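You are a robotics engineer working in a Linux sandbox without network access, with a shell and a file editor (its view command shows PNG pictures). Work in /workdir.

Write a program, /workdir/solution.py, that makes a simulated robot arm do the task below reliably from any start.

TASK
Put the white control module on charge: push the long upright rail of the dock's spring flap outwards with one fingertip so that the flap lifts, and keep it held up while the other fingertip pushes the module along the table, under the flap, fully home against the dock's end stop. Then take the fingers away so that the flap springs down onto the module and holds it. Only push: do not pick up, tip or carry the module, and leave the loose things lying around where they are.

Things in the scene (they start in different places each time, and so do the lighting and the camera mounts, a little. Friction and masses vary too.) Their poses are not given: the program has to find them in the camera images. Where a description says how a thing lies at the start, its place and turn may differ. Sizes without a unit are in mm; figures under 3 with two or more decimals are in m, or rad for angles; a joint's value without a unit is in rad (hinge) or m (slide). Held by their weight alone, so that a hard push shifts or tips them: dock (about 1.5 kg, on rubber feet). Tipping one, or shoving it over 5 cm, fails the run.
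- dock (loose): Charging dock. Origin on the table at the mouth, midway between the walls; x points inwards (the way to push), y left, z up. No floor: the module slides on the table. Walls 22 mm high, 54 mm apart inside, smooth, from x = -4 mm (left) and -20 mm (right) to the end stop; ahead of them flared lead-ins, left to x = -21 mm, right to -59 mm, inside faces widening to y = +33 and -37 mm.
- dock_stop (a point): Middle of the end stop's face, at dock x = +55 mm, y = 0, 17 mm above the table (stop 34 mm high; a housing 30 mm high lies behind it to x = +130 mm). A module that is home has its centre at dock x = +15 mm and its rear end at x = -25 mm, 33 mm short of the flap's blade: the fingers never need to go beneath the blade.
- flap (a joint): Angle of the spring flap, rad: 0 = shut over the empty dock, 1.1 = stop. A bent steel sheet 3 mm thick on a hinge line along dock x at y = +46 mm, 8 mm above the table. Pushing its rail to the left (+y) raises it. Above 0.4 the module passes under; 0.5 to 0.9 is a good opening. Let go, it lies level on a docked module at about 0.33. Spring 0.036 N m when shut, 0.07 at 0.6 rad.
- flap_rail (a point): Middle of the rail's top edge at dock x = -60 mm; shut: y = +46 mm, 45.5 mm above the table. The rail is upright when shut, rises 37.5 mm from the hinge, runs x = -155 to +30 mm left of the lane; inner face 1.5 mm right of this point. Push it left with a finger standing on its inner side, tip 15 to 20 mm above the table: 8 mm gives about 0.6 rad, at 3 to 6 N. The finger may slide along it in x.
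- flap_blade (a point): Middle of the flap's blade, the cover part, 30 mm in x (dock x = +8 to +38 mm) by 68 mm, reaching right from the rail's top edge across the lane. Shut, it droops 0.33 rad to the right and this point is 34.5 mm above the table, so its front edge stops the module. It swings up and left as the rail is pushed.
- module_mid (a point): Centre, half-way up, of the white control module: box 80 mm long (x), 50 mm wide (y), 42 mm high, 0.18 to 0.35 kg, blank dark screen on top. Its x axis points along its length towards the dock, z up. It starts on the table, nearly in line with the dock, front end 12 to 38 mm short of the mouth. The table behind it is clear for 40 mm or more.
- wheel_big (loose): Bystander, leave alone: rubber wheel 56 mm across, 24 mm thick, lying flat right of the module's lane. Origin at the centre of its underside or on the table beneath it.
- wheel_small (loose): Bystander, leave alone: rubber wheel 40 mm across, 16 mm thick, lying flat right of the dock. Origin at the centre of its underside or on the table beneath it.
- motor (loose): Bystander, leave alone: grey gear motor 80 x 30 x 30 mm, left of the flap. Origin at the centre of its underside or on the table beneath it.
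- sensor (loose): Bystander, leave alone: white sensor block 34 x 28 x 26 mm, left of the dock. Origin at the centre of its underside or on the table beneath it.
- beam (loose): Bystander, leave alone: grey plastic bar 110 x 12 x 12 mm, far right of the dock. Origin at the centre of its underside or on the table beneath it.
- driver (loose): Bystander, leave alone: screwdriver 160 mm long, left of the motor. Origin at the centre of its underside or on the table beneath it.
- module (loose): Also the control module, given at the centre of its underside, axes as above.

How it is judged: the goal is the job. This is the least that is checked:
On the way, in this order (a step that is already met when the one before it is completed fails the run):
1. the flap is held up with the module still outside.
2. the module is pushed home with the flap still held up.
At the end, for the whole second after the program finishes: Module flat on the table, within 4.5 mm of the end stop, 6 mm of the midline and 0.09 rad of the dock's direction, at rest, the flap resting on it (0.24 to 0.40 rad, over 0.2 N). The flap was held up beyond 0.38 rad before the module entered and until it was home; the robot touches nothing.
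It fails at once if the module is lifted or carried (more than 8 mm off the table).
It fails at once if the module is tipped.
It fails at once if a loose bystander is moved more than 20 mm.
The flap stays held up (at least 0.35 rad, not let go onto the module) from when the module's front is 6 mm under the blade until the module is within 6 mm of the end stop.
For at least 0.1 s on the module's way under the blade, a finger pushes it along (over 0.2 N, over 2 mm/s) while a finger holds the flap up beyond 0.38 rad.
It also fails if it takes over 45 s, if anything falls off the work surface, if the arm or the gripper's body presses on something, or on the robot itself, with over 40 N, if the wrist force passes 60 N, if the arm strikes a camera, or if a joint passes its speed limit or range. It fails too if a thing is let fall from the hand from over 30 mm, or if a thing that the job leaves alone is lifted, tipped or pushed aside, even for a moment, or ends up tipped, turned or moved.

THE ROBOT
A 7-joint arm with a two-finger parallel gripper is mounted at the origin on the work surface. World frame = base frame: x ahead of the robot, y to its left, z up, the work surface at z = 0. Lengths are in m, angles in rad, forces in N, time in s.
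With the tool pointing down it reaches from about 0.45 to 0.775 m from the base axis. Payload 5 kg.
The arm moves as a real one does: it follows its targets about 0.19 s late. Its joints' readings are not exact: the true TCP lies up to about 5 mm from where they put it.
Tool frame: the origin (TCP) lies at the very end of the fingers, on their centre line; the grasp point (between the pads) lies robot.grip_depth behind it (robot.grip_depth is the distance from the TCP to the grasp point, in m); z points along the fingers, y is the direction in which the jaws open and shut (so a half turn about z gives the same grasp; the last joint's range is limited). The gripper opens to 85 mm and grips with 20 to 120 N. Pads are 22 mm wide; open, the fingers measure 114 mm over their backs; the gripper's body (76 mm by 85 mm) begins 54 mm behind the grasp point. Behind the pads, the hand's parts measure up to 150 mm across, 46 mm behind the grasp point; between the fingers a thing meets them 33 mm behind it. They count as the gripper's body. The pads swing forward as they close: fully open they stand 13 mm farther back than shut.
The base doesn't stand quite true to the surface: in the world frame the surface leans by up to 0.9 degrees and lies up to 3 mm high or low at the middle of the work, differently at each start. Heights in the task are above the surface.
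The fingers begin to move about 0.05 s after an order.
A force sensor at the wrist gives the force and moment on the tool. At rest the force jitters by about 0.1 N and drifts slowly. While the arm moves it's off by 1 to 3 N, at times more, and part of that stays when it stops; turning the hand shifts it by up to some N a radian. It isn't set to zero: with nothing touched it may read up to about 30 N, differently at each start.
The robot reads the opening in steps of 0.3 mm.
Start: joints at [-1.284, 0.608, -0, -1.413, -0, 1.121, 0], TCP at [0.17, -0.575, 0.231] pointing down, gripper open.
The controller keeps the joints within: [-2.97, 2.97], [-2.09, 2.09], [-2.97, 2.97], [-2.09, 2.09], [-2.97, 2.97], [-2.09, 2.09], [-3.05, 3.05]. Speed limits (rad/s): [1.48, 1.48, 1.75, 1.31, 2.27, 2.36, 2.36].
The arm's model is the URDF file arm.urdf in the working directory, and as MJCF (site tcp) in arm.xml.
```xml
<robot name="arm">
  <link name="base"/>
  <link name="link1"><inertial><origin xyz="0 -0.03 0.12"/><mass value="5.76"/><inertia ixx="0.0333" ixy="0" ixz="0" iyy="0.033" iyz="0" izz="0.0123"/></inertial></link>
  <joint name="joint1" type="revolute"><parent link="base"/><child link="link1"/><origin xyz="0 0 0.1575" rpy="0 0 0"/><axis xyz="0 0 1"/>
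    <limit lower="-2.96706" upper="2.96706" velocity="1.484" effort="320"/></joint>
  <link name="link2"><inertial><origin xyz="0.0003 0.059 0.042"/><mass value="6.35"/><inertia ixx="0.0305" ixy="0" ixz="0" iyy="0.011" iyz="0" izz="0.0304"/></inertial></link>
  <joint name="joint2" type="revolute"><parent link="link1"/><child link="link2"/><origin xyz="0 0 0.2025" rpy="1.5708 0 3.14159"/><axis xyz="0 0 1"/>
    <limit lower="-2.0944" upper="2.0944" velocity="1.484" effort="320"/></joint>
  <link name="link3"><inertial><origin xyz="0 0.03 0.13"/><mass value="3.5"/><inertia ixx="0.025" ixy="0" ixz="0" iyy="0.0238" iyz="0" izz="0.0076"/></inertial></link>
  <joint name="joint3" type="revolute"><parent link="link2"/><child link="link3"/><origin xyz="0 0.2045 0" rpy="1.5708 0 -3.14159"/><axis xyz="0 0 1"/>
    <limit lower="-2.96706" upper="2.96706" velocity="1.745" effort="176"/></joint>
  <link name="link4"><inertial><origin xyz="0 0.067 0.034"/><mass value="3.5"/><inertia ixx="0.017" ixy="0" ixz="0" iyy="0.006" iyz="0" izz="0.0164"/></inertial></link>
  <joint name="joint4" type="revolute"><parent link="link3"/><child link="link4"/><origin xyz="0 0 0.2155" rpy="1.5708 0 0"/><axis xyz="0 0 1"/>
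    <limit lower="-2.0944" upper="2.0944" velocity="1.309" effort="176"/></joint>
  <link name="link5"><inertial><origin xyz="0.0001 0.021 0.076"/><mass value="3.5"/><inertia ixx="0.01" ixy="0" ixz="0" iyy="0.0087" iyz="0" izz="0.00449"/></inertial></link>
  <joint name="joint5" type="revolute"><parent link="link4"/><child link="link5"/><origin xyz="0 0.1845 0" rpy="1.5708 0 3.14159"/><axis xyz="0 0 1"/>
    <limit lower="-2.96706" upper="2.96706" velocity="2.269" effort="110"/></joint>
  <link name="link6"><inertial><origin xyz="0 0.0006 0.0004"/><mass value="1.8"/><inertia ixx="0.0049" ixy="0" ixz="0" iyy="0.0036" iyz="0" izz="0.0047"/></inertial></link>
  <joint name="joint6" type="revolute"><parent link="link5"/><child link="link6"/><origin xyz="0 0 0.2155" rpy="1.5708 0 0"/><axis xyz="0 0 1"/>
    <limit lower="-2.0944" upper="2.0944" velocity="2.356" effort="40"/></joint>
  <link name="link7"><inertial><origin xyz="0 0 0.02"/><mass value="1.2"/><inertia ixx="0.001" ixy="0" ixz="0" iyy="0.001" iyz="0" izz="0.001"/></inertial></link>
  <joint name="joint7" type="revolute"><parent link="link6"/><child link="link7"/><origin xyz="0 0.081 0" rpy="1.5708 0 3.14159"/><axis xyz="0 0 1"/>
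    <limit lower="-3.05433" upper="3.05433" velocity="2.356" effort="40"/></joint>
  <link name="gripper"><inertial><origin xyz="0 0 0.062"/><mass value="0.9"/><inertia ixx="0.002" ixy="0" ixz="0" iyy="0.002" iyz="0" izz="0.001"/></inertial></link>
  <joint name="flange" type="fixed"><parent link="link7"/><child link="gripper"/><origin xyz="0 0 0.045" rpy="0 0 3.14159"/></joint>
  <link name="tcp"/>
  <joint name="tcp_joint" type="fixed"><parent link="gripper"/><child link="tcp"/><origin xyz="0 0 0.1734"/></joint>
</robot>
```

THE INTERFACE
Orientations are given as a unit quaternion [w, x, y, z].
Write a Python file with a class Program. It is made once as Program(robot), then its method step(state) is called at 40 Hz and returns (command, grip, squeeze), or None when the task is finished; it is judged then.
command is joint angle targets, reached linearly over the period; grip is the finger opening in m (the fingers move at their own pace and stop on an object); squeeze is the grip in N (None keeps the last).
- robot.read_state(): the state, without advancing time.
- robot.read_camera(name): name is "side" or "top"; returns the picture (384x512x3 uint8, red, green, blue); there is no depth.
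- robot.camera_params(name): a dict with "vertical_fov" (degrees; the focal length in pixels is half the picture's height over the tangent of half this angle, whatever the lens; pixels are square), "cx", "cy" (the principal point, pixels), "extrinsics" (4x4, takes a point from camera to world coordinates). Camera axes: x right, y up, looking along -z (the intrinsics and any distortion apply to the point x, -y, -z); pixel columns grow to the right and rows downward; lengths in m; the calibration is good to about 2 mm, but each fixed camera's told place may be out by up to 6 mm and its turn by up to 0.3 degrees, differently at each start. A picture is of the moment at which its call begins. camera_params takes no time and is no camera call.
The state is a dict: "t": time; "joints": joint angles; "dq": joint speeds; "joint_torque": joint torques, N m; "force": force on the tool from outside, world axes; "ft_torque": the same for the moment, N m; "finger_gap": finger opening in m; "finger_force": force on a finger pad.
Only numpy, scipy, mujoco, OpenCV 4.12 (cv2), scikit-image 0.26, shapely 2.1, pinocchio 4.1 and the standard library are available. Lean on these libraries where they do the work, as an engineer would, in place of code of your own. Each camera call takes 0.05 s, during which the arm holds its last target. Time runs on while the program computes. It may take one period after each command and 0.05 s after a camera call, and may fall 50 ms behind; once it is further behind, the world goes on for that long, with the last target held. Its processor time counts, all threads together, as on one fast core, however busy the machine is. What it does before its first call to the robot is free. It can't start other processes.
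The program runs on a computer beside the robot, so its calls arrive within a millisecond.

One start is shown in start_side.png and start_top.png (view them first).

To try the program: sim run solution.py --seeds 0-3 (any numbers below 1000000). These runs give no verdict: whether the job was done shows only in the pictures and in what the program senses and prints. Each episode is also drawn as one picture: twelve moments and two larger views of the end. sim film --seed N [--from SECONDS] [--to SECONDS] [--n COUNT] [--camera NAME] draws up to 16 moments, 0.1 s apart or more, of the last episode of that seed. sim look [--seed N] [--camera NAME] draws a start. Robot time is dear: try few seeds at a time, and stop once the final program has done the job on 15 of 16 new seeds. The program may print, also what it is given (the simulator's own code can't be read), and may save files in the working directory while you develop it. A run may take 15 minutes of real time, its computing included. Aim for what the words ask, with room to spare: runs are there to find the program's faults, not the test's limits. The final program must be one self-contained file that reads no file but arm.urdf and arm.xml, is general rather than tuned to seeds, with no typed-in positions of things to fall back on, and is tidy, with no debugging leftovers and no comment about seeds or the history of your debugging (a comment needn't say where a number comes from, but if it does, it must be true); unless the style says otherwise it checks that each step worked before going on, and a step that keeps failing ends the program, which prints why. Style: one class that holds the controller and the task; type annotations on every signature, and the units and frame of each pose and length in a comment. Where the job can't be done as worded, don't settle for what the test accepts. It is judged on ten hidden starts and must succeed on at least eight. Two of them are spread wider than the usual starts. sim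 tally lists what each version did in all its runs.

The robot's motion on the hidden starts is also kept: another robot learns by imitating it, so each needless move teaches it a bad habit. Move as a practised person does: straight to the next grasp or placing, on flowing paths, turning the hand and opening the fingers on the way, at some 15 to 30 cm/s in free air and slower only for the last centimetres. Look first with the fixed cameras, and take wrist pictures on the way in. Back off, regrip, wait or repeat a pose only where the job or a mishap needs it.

```bash
cd /workdir; ls -la; cat arm.xml; sim --help; nproc
```

View /workdir/start_side.png

View /workdir/start_top.png

```text
total 520
drwxr-xr-x  3 agent agent   4096 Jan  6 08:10 .
drwxr-xr-x 23 root  root    4096 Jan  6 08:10 ..
-rw-r--r--  1 agent agent   3293 Jan  1  1970 arm.urdf
-rw-r--r--  1 agent agent   2247 Jan  1  1970 arm.xml
drwxr-xr-x  2 agent agent   4096 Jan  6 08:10 pics
-rw-r--r--  1 agent agent 271717 Jan  1  1970 start_side.png
-rw-r--r--  1 agent agent 237048 Jan  1  1970 start_top.png
<mujoco model="arm">
  <compiler angle="radian" eulerseq="XYZ"/>
  <worldbody>
    <body name="link1" pos="0 0 0.1575" euler="0 0 0">
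      <joint name="joint1" axis="0 0 1" range="-2.96706 2.96706" armature="6.59"/>
      <inertial pos="0 -0.03 0.12" mass="5.76" fullinertia="0.0333 0.033 0.0123 0 0 0"/>
      <body name="link2" pos="0 0 0.2025" euler="1.5708 0 3.14159">
        <joint name="joint2" axis="0 0 1" range="-2.0944 2.0944" armature="6.58"/>
        <inertial pos="0.0003 0.059 0.042" mass="6.35" fullinertia="0.0305 0.011 0.0304 0 0 0"/>
        <body name="link3" pos="0 0.2045 0" euler="1.5708 0 -3.14159">
          <joint name="joint3" axis="0 0 1" range="-2.96706 2.96706" armature="3.12"/>
          <inertial pos="0 0.03 0.13" mass="3.5" fullinertia="0.025 0.0238 0.0076 0 0 0"/>
          <body name="link4" pos="0 0 0.2155" euler="1.5708 0 0">
            <joint name="joint4" axis="0 0 1" range="-2.0944 2.0944" armature="3.12"/>
            <inertial pos="0 0.067 0.034" mass="3.5" fullinertia="0.017 0.006 0.0164 0 0 0"/>
            <body name="link5" pos="0 0.1845 0" euler="1.5708 0 3.14159">
              <joint name="joint5" axis="0 0 1" range="-2.96706 2.96706" armature="1.76"/>
              <inertial pos="0.0001 0.021 0.076" mass="3.5" fullinertia="0.01 0.0087 0.00449 0 0 0"/>
              <body name="link6" pos="0 0 0.2155" euler="1.5708 0 0">
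                <joint name="joint6" axis="0 0 1" range="-2.0944 2.0944" armature="0.512"/>
                <inertial pos="0 0.0006 0.0004" mass="1.8" fullinertia="0.0049 0.0036 0.0047 0 0 0"/>
                <body name="link7" pos="0 0.081 0" euler="1.5708 0 3.14159">
                  <joint name="joint7" axis="0 0 1" range="-3.05433 3.05433" armature="0.504"/>
                  <inertial pos="0 0 0.02" mass="1.2" fullinertia="0.001 0.001 0.001 0 0 0"/>
                  <body name="gripper" pos="0 0 0.045" euler="0 0 3.14159">
                    <inertial pos="0 0 0.062" mass="0.9" diaginertia="0.002 0.002 0.001"/>
                    <site name="tcp" pos="0 0 0.1734"/>
                  </body>
                </body>
              </body>
            </body>
          </body>
        </body>
      </body>
    </body>
  </worldbody>
</mujoco>usage: sim [-h] {run,look,film,tally} ...

positional arguments:
  {run,look,film,tally}

options:
  -h, --help            show this help message and exit
4
```

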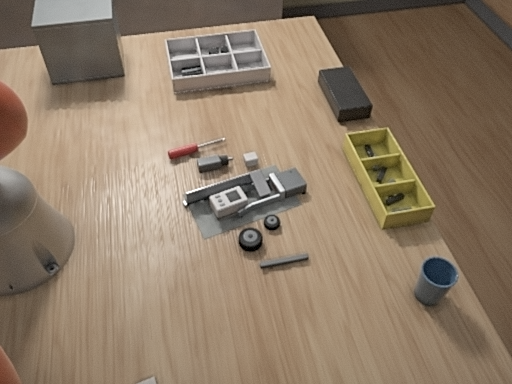

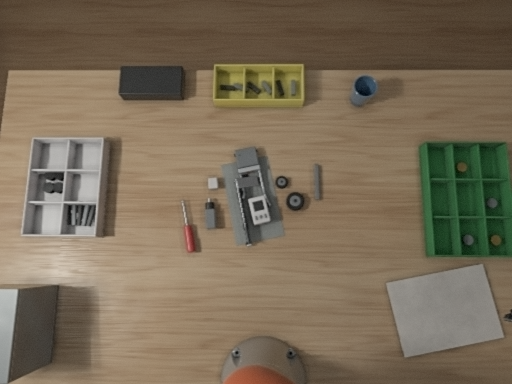

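```bash
cd /workdir; for c in run look film tally; do sim $c --help; done; ls pics
cat > grab.py <<'E'
import numpy as np, pickle, time, os, glob
class Program:
    def __init__(s, robot):
        s.r=robot
        d={}
        for n in ['top','side']:
            d[n]=[robot.read_camera(n) for _ in range(3)]; d[n+'_p']=robot.camera_params(n)
        d['st']=robot.read_state()
        k=len(glob.glob('data/g*.pkl'))
        pickle.dump(d,open(f'data/g{k:03d}_{os.getpid()}.pkl','wb'))
        print(k,d['top_p'],d['side_p'],d['st'],robot.grip_depth,[a for a in dir(robot) if a[0]!='_'])
    def step(s,st): return None
E
mkdir -p data; sim run grab.py --seeds 0-0; ls data pics
python -c "
import cv2
a=cv2.imread('start_top.png')[135:265,180:330];b=cv2.imread('start_side.png')[135:265,170:320]
cv2.imwrite('z.png',cv2.hconcat([cv2.resize(x,None,fx=6,fy=6,interpolation=cv2.INTER_CUBIC) for x in (a,b)]))"
```

View /workdir/z.png

```text
usage: sim run [-h] [--seeds SEEDS] [--film] program

positional arguments:
  program

options:
  -h, --help     show this help message and exit
  --seeds SEEDS
  --film
usage: sim look [-h] [--seed SEED] [--camera CAMERA]

options:
  -h, --help       show this help message and exit
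  --seed SEED
  --camera CAMERA
usage: sim film [-h] [--seed SEED] [--from START] [--to STOP] [--n N]
                [--camera CAMERA]

options:
  -h, --help       show this help message and exit
  --seed SEED
  --from START
  --to STOP
  --n N
  --camera CAMERA
usage: sim tally [-h] [program]

positional arguments:
  program

options:
  -h, --help  show this help message and exit
seed 0: ran (1.6 s)
  peaks (forces smoothed over 0.04 s; joint_speed as a share of its limit): {'wrist_N': 0.04, 'joint_speed': 0.0}
  printed:
    0 {'vertical_fov': 51.659953295379715, 'cx': 257.82783922869095, 'cy': 188.61698844027148, 'extrinsics': array([[-2.58835038e-02,  9.78679752e-01, -2.03754722e-01,
             3.33935718e-01],
           [-9.99609640e-01, -2.74831142e-02, -5.02450920e-03,
            -6.61196604e-04],
           [-1.05171997e-02,  2.03545133e-01,  9.79009074e-01,
             1.17976396e+00],
           [ 0.00000000e+00,  0.00000000e+00,  0.00000000e+00,
             1.00000000e+00]])} {'vertical_fov': 42.249625683315585, 'cx': 251.20416051134112, 'cy': 185.88879597486024, 'extrinsics': array([[ 0.97468351,  0.16007877, -0.1560988 ,  0.39011192],
           [-0.223572  ,  0.70638635, -0.67159057, -0.75696581],
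           [ 0.00275867,  0.68948757,  0.72429226,  0.8842737 ],
           [ 0.        ,  0.        ,  0.        ,  1.        ]])} {'t': 0.3, 'joints': array([-1.28399486e+00,  6.07801565e-01, -4.90211275e-07, -1.41320495e+00,
           -9.13356843e-07,  1.12060139e+00, -3.25165829e-06]), 'dq': array([-9.70100449e-04,  1.32036199e-03, -6.94758744e-04, -1.76566204e-03,
           -1.96377492e-04,  2.32217880e-04,  2.08190432e-05]), 'joint_torque': array([-1.07829146e-01, -5.79776570e+01, -5.65798903e-01,  2.39282265e+01,
           -6.49265073e-01,  3.81564037e-04, -1.38570261e-02]), 'force': array([ 3.14717358,  5.93010907, -9.93218773]), 'ft_torque': array([ 0.19390278, -0.0077436 ,  0.03030643]), 'finger_force': 0.0, 'finger_gap': 0.085408} 0.0187 ['IKError', 'camera_params', 'grip_depth', 'read_camera', 'read_state']
1 run
data:
g000_915.pkl

pics:
```

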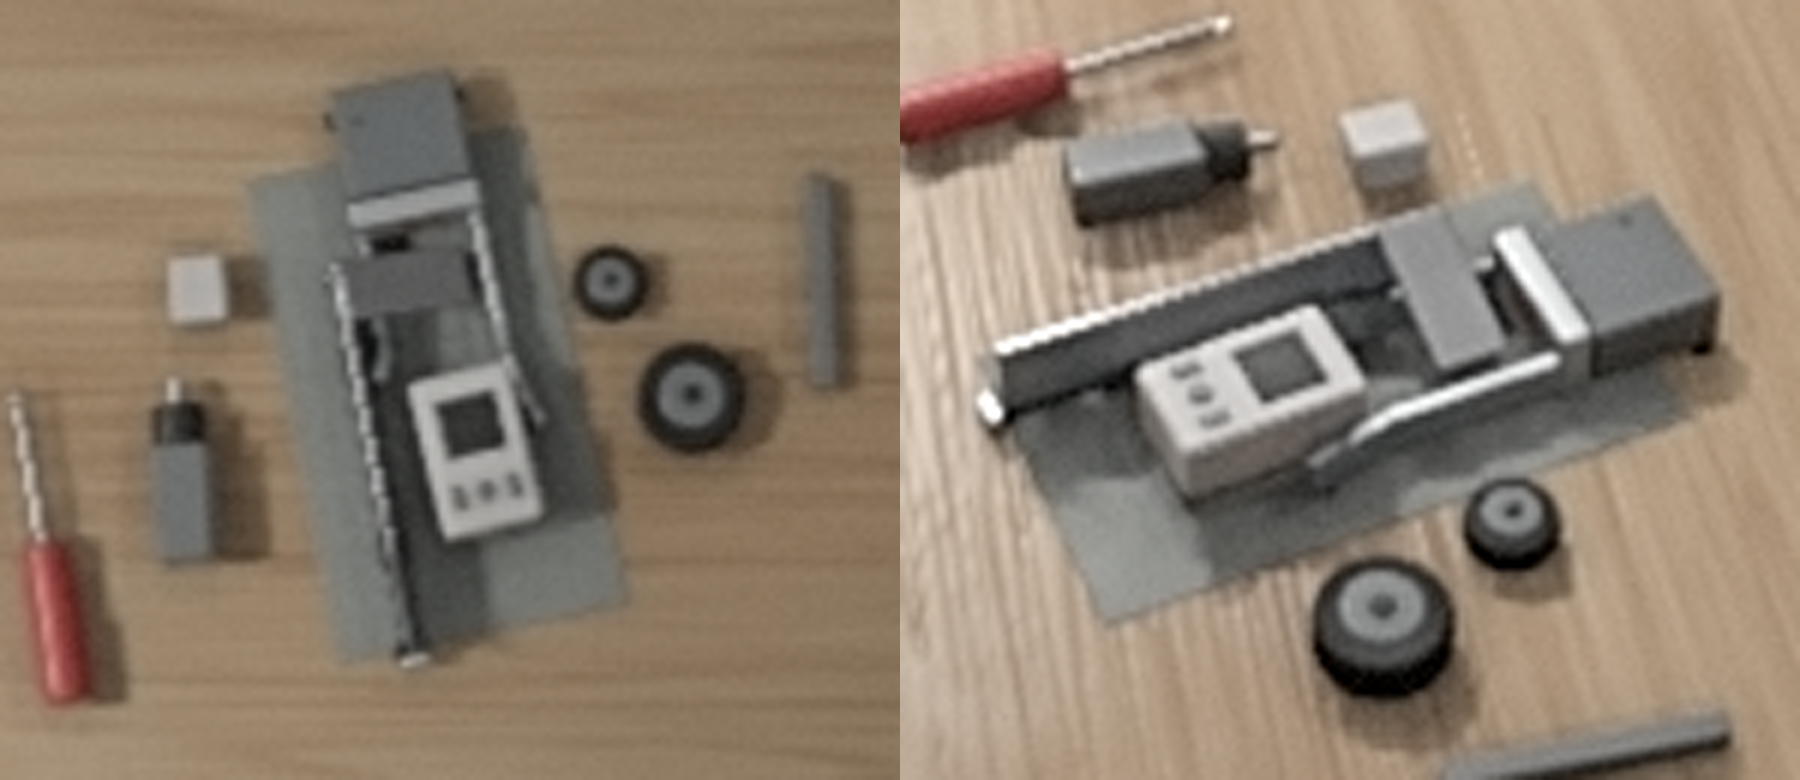

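```bash
cd /workdir; sed -i 's/^        print.*//' grab.py; sim run grab.py --seeds 1-15 | tail -5; ls data; sim look --seed 1; ls pics . 
cat > mont.py <<'E'
import pickle,glob,cv2,numpy as np
D=[pickle.load(open(f,'rb')) for f in sorted(glob.glob('data/g*.pkl'))]
for n,(a,b,c,d) in dict(top=(110,290,170,350),side=(110,290,150,350)).items():
    ims=[cv2.resize(x[n][0][a:b,c:d,::-1],None,fx=2.5,fy=2.5,interpolation=cv2.INTER_CUBIC) for x in D[:16]]
    cv2.imwrite(f'm_{n}.png',cv2.vconcat([cv2.hconcat(ims[i:i+4]) for i in range(0,16,4)]))
for x in D: print(x['top_p']['vertical_fov'],x['top_p']['extrinsics'][:3,3],x['side_p']['extrinsics'][:3,3],np.std(x['top'][0].astype(float)-x['top'][1]))
E
python mont.py
```

View /workdir/m_top.png

View /workdir/m_side.png

```text
seed 14: ran (1.6 s)
  peaks (forces smoothed over 0.04 s; joint_speed as a share of its limit): {'wrist_N': 0.03, 'joint_speed': 0.0}
seed 15: ran (1.6 s)
  peaks (forces smoothed over 0.04 s; joint_speed as a share of its limit): {'wrist_N': 0.04, 'joint_speed': 0.0}
15 run
g000_915.pkl
g001_1226.pkl
g002_1231.pkl
g003_1232.pkl
g004_1233.pkl
g005_2355.pkl
g006_2349.pkl
g007_2352.pkl
g008_2358.pkl
g009_3437.pkl
g010_3472.pkl
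g011_3475.pkl
g012_3478.pkl
g013_4493.pkl
g014_4543.pkl
g015_4572.pkl
picture: /workdir/pics/look_1.png
.:
arm.urdf
arm.xml
data
grab.py
pics
start_side.png
start_top.png
z.png

pics:
look_1.png
51.659953295379715 [ 3.33935718e-01 -6.61196604e-04  1.17976396e+00] [ 0.39011192 -0.75696581  0.8842737 ] 2.1084419489931765
51.659953295379715 [0.33103008 0.02074783 1.20099529] [ 0.40067754 -0.73448447  0.90493026] 2.2187154753337563
51.659953295379715 [0.32269596 0.01473053 1.19866802] [ 0.35626089 -0.72952036  0.88018627] 2.192386418948267
51.659953295379715 [0.32437942 0.02419765 1.2024311 ] [ 0.38330022 -0.74086601  0.91526095] 2.3606308402348177
51.659953295379715 [0.327798   0.00984604 1.20668528] [ 0.41320288 -0.75993343  0.92330879] 2.1915332172009765
51.659953295379715 [ 0.30461405 -0.00406391  1.18169359] [ 0.36509365 -0.76482598  0.89903733] 2.190552411006269
51.659953295379715 [0.3264072  0.01628097 1.1885401 ] [ 0.37272671 -0.75016922  0.89721565] 2.3484516443047507
51.659953295379715 [0.36601001 0.00249099 1.19616666] [ 0.39968659 -0.75134969  0.90341007] 2.385906391796368
51.659953295379715 [0.35431298 0.02971587 1.19489178] [ 0.40932783 -0.74674574  0.92808792] 2.358112564818403
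51.659953295379715 [0.33862977 0.02551374 1.20439781] [ 0.41220549 -0.72813458  0.91543606] 2.1417669887616966
51.659953295379715 [0.36527591 0.00315872 1.21198424] [ 0.41640334 -0.73597855  0.92574647] 2.372699318221443
51.659953295379715 [0.31605463 0.01755486 1.2046749 ] [ 0.39121409 -0.74706209  0.93065349] 2.1355916970609488
51.659953295379715 [0.32397366 0.03493675 1.19031354] [ 0.36379256 -0.72410576  0.92514376] 2.0939186731966304
51.659953295379715 [0.36092569 0.01196159 1.20676664] [ 0.38441494 -0.74682517  0.91709459] 2.298993224556332
51.659953295379715 [0.33900734 0.02603448 1.19410237] [ 0.37483459 -0.74761544  0.90899615] 2.379522323979621
51.659953295379715 [0.32031814 0.00990065 1.20036471] [ 0.38222132 -0.74844549  0.90641453] 2.074962824135219
```

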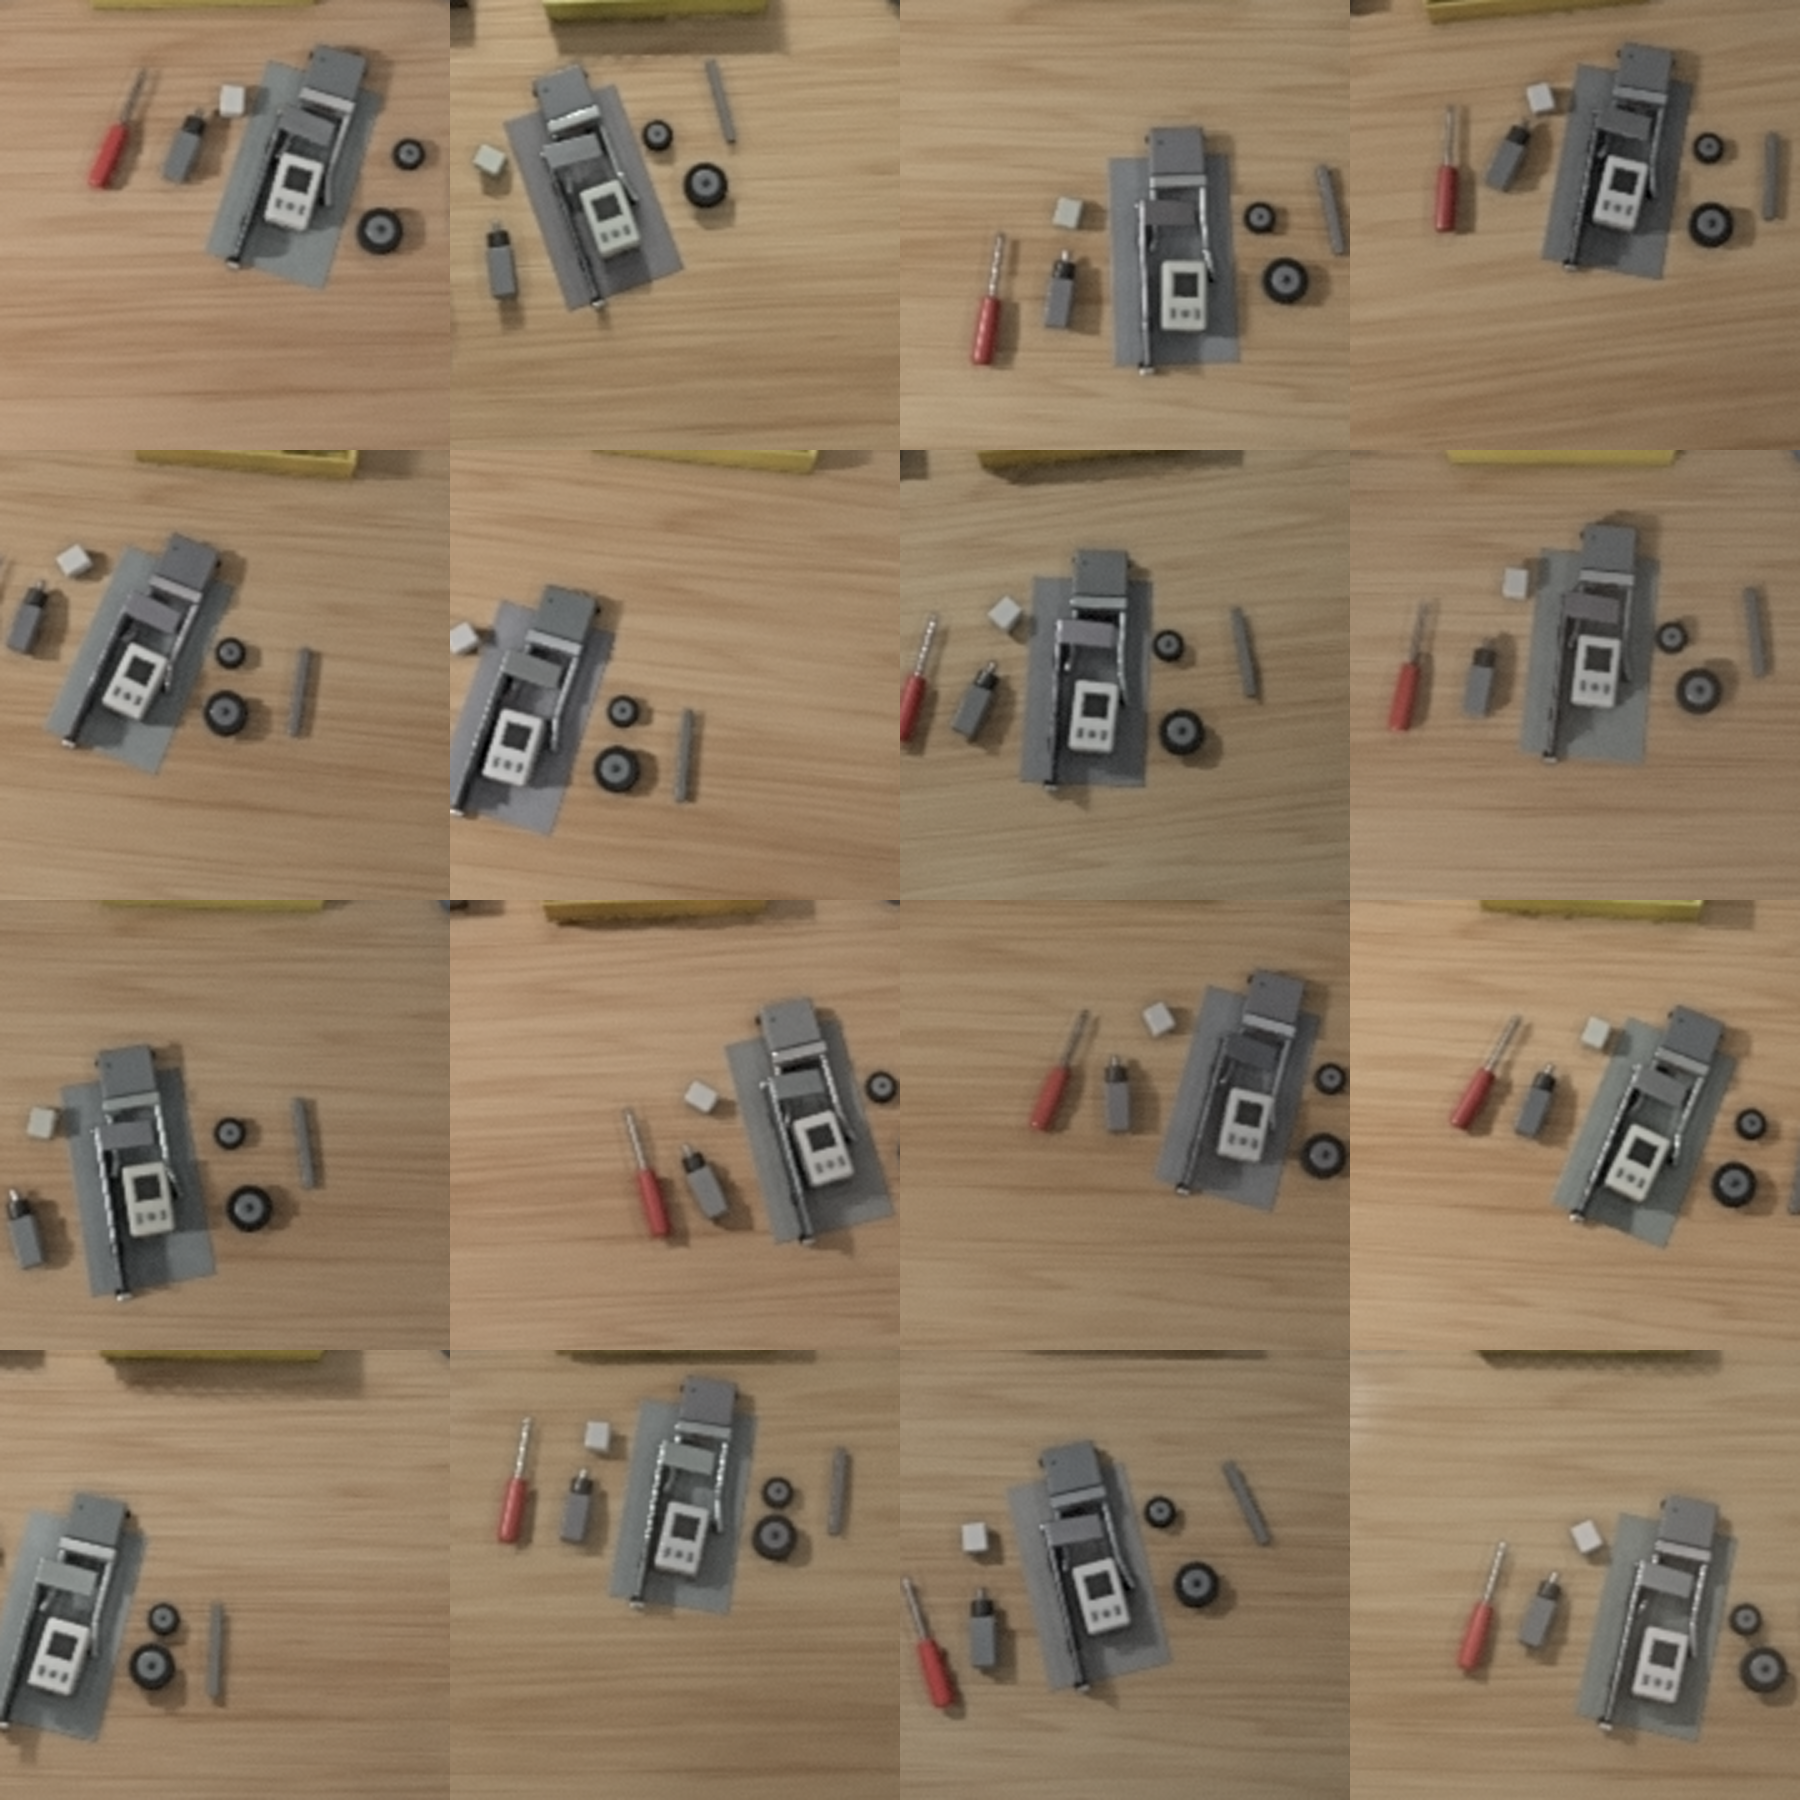

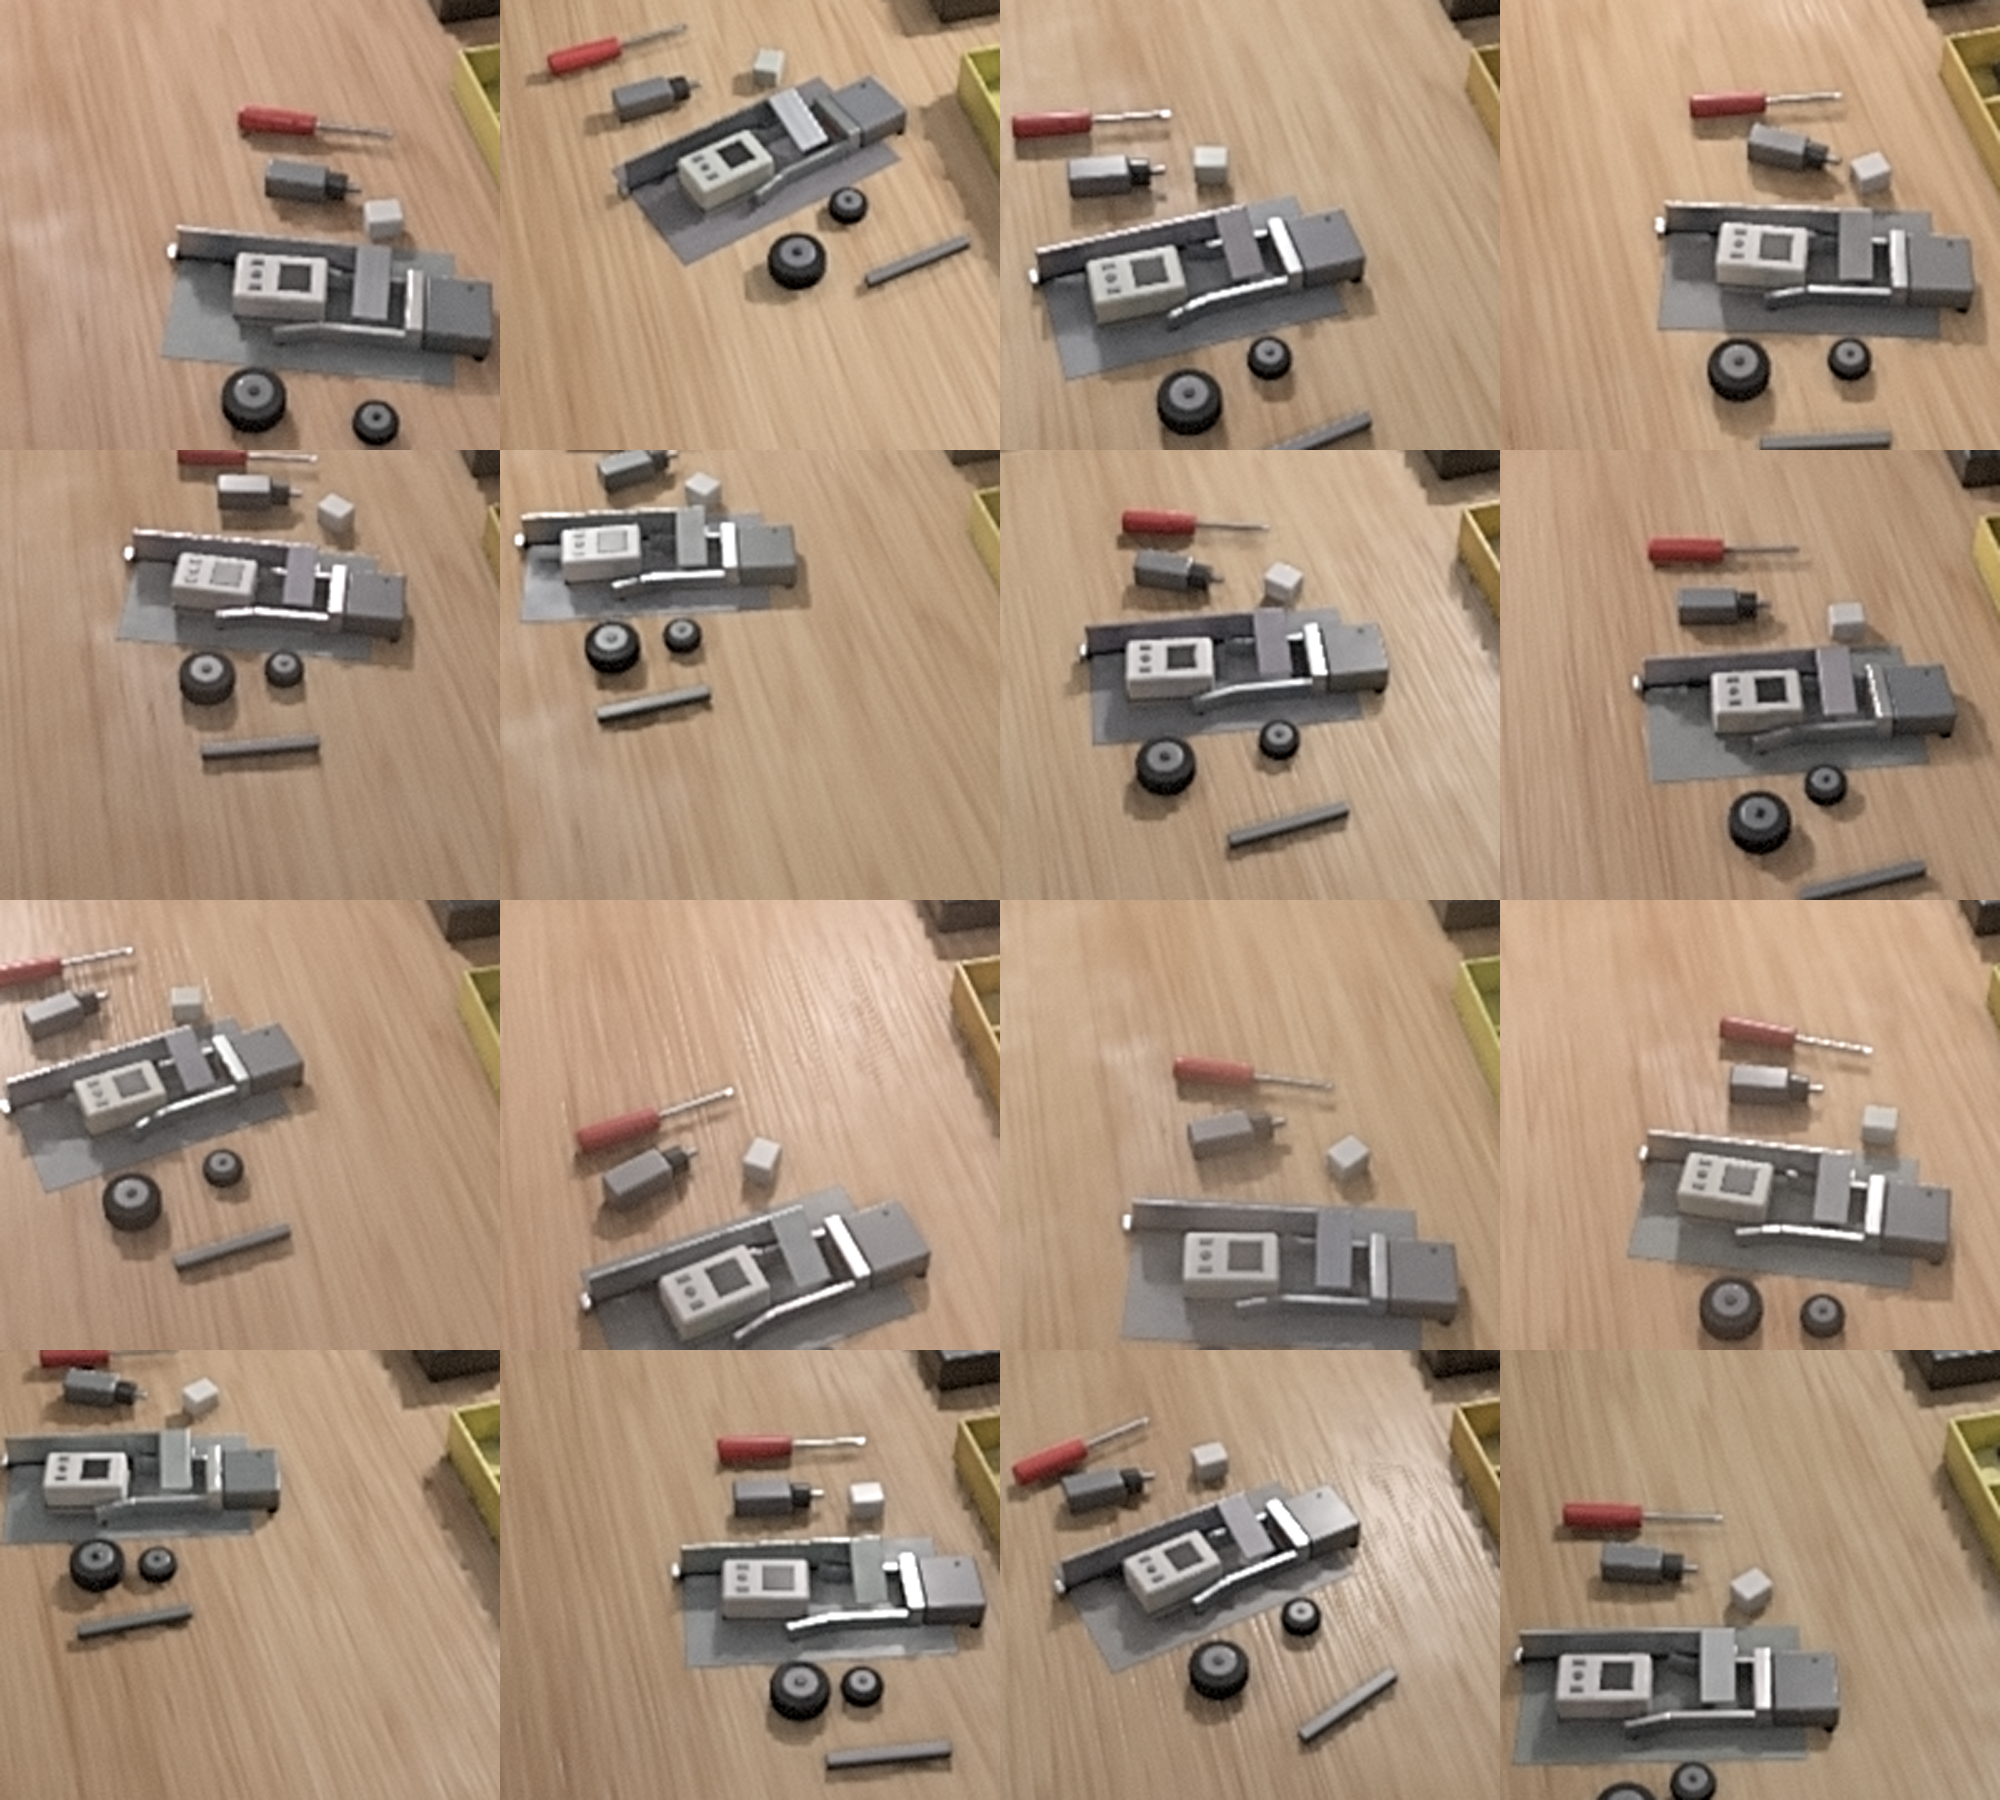

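```bash
cd /workdir; cat > v0.py <<'E'
import pickle,glob,cv2,numpy as np,time
from scipy.ndimage import map_coordinates
from scipy.optimize import minimize
D=[pickle.load(open(f,'rb')) for f in sorted(glob.glob('data/g*.pkl'))]
def proj(p,P):
    E=p['extrinsics'];c=(P-E[:3,3])@E[:3,:3];f=192/np.tan(np.radians(p['vertical_fov'])/2)
    return np.stack([p['cx']+f*c[...,0]/-c[...,2],p['cy']-f*c[...,1]/-c[...,2]],-1)
def place(pose,P):
    c,s=np.cos(pose[2]),np.sin(pose[2]);return np.stack([pose[0]+c*P[...,0]-s*P[...,1],pose[1]+s*P[...,0]+c*P[...,1],P[...,2]],-1)
def rect(im,p,pose,xr,yr,z,res):
    X,Y=np.meshgrid(np.arange(*xr,res),np.arange(yr[1],yr[0],-res))
    uv=proj(p,place(pose,np.stack([X,Y,X*0+z],-1))).astype('f4')
    return cv2.remap(im,uv[...,0],uv[...,1],cv2.INTER_CUBIC)
def findmod(im,p):
    res=.003
    R=rect(im.min(2).astype('f4'),p,(0,0,0),(.25,.85),(-.36,.36),.042,res)
    best=(-1,)
    g=np.arange(-18,19)*res;X,Y=np.meshgrid(g,-g)
    for a in np.arange(-1.2,1.21,.08):
        u=np.cos(a)*X+np.sin(a)*Y;v=-np.sin(a)*X+np.cos(a)*Y
        T=((abs(u)<.04)&(abs(v)<.025)&~((abs(u-.013)<.015)&(abs(v)<.015))).astype('f4')
        m=cv2.matchTemplate(R,cv2.GaussianBlur(T,(0,0),.8),cv2.TM_CCOEFF_NORMED);_,s,_,l=cv2.minMaxLoc(m)
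        if s>best[0]:best=(s,.25+(l[0]+18)*res,.36-(l[1]+18)*res,a)
    return best
if __name__=='__main__':
  out=[]
  for d in D:
    t=time.time();b=findmod(d['top'][0],d['top_p']);print(np.round(b,3),time.time()-t)
    out.append(cv2.vconcat([rect(np.mean(d[n],0).astype('u1'),d[n+'_p'],b[1:],(-.12,.23),(-.09,.09),.042,.0004) for n in('top','side')]))
  cv2.imwrite('z.png',cv2.vconcat([cv2.hconcat(out[0:2]),cv2.hconcat(out[2:4])])[...,::-1])
E
python v0.py
```

View /workdir/z.png

```text
[ 0.822  0.577 -0.081 -0.32 ] 0.024774551391601562
[0.789 0.547 0.093 0.32 ] 0.0200345516204834
[ 0.735  0.436 -0.045  0.   ] 0.019901514053344727
[ 0.857  0.574 -0.054 -0.32 ] 0.020092248916625977
[ 0.818  0.523  0.123 -0.32 ] 0.020051002502441406
[ 0.754  0.43   0.198 -0.16 ] 0.020183086395263672
[ 0.858  0.484  0.048 -0.24 ] 0.020071744918823242
[ 0.827  0.547 -0.027 -0.08 ] 0.021475553512573242
[0.708 0.448 0.081 0.16 ] 0.021433591842651367
[ 0.805  0.511 -0.165  0.24 ] 0.020449399948120117
[ 0.874  0.52  -0.147 -0.24 ] 0.01990509033203125
[ 0.723  0.49  -0.057 -0.4  ] 0.019594669342041016
[ 0.833  0.439  0.195 -0.32 ] 0.01987290382385254
[ 0.723  0.577  0.006 -0.24 ] 0.01996326446533203
[0.837 0.49  0.033 0.24 ] 0.02012324333190918
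[ 0.851  0.418 -0.075 -0.24 ] 0.020228147506713867
```

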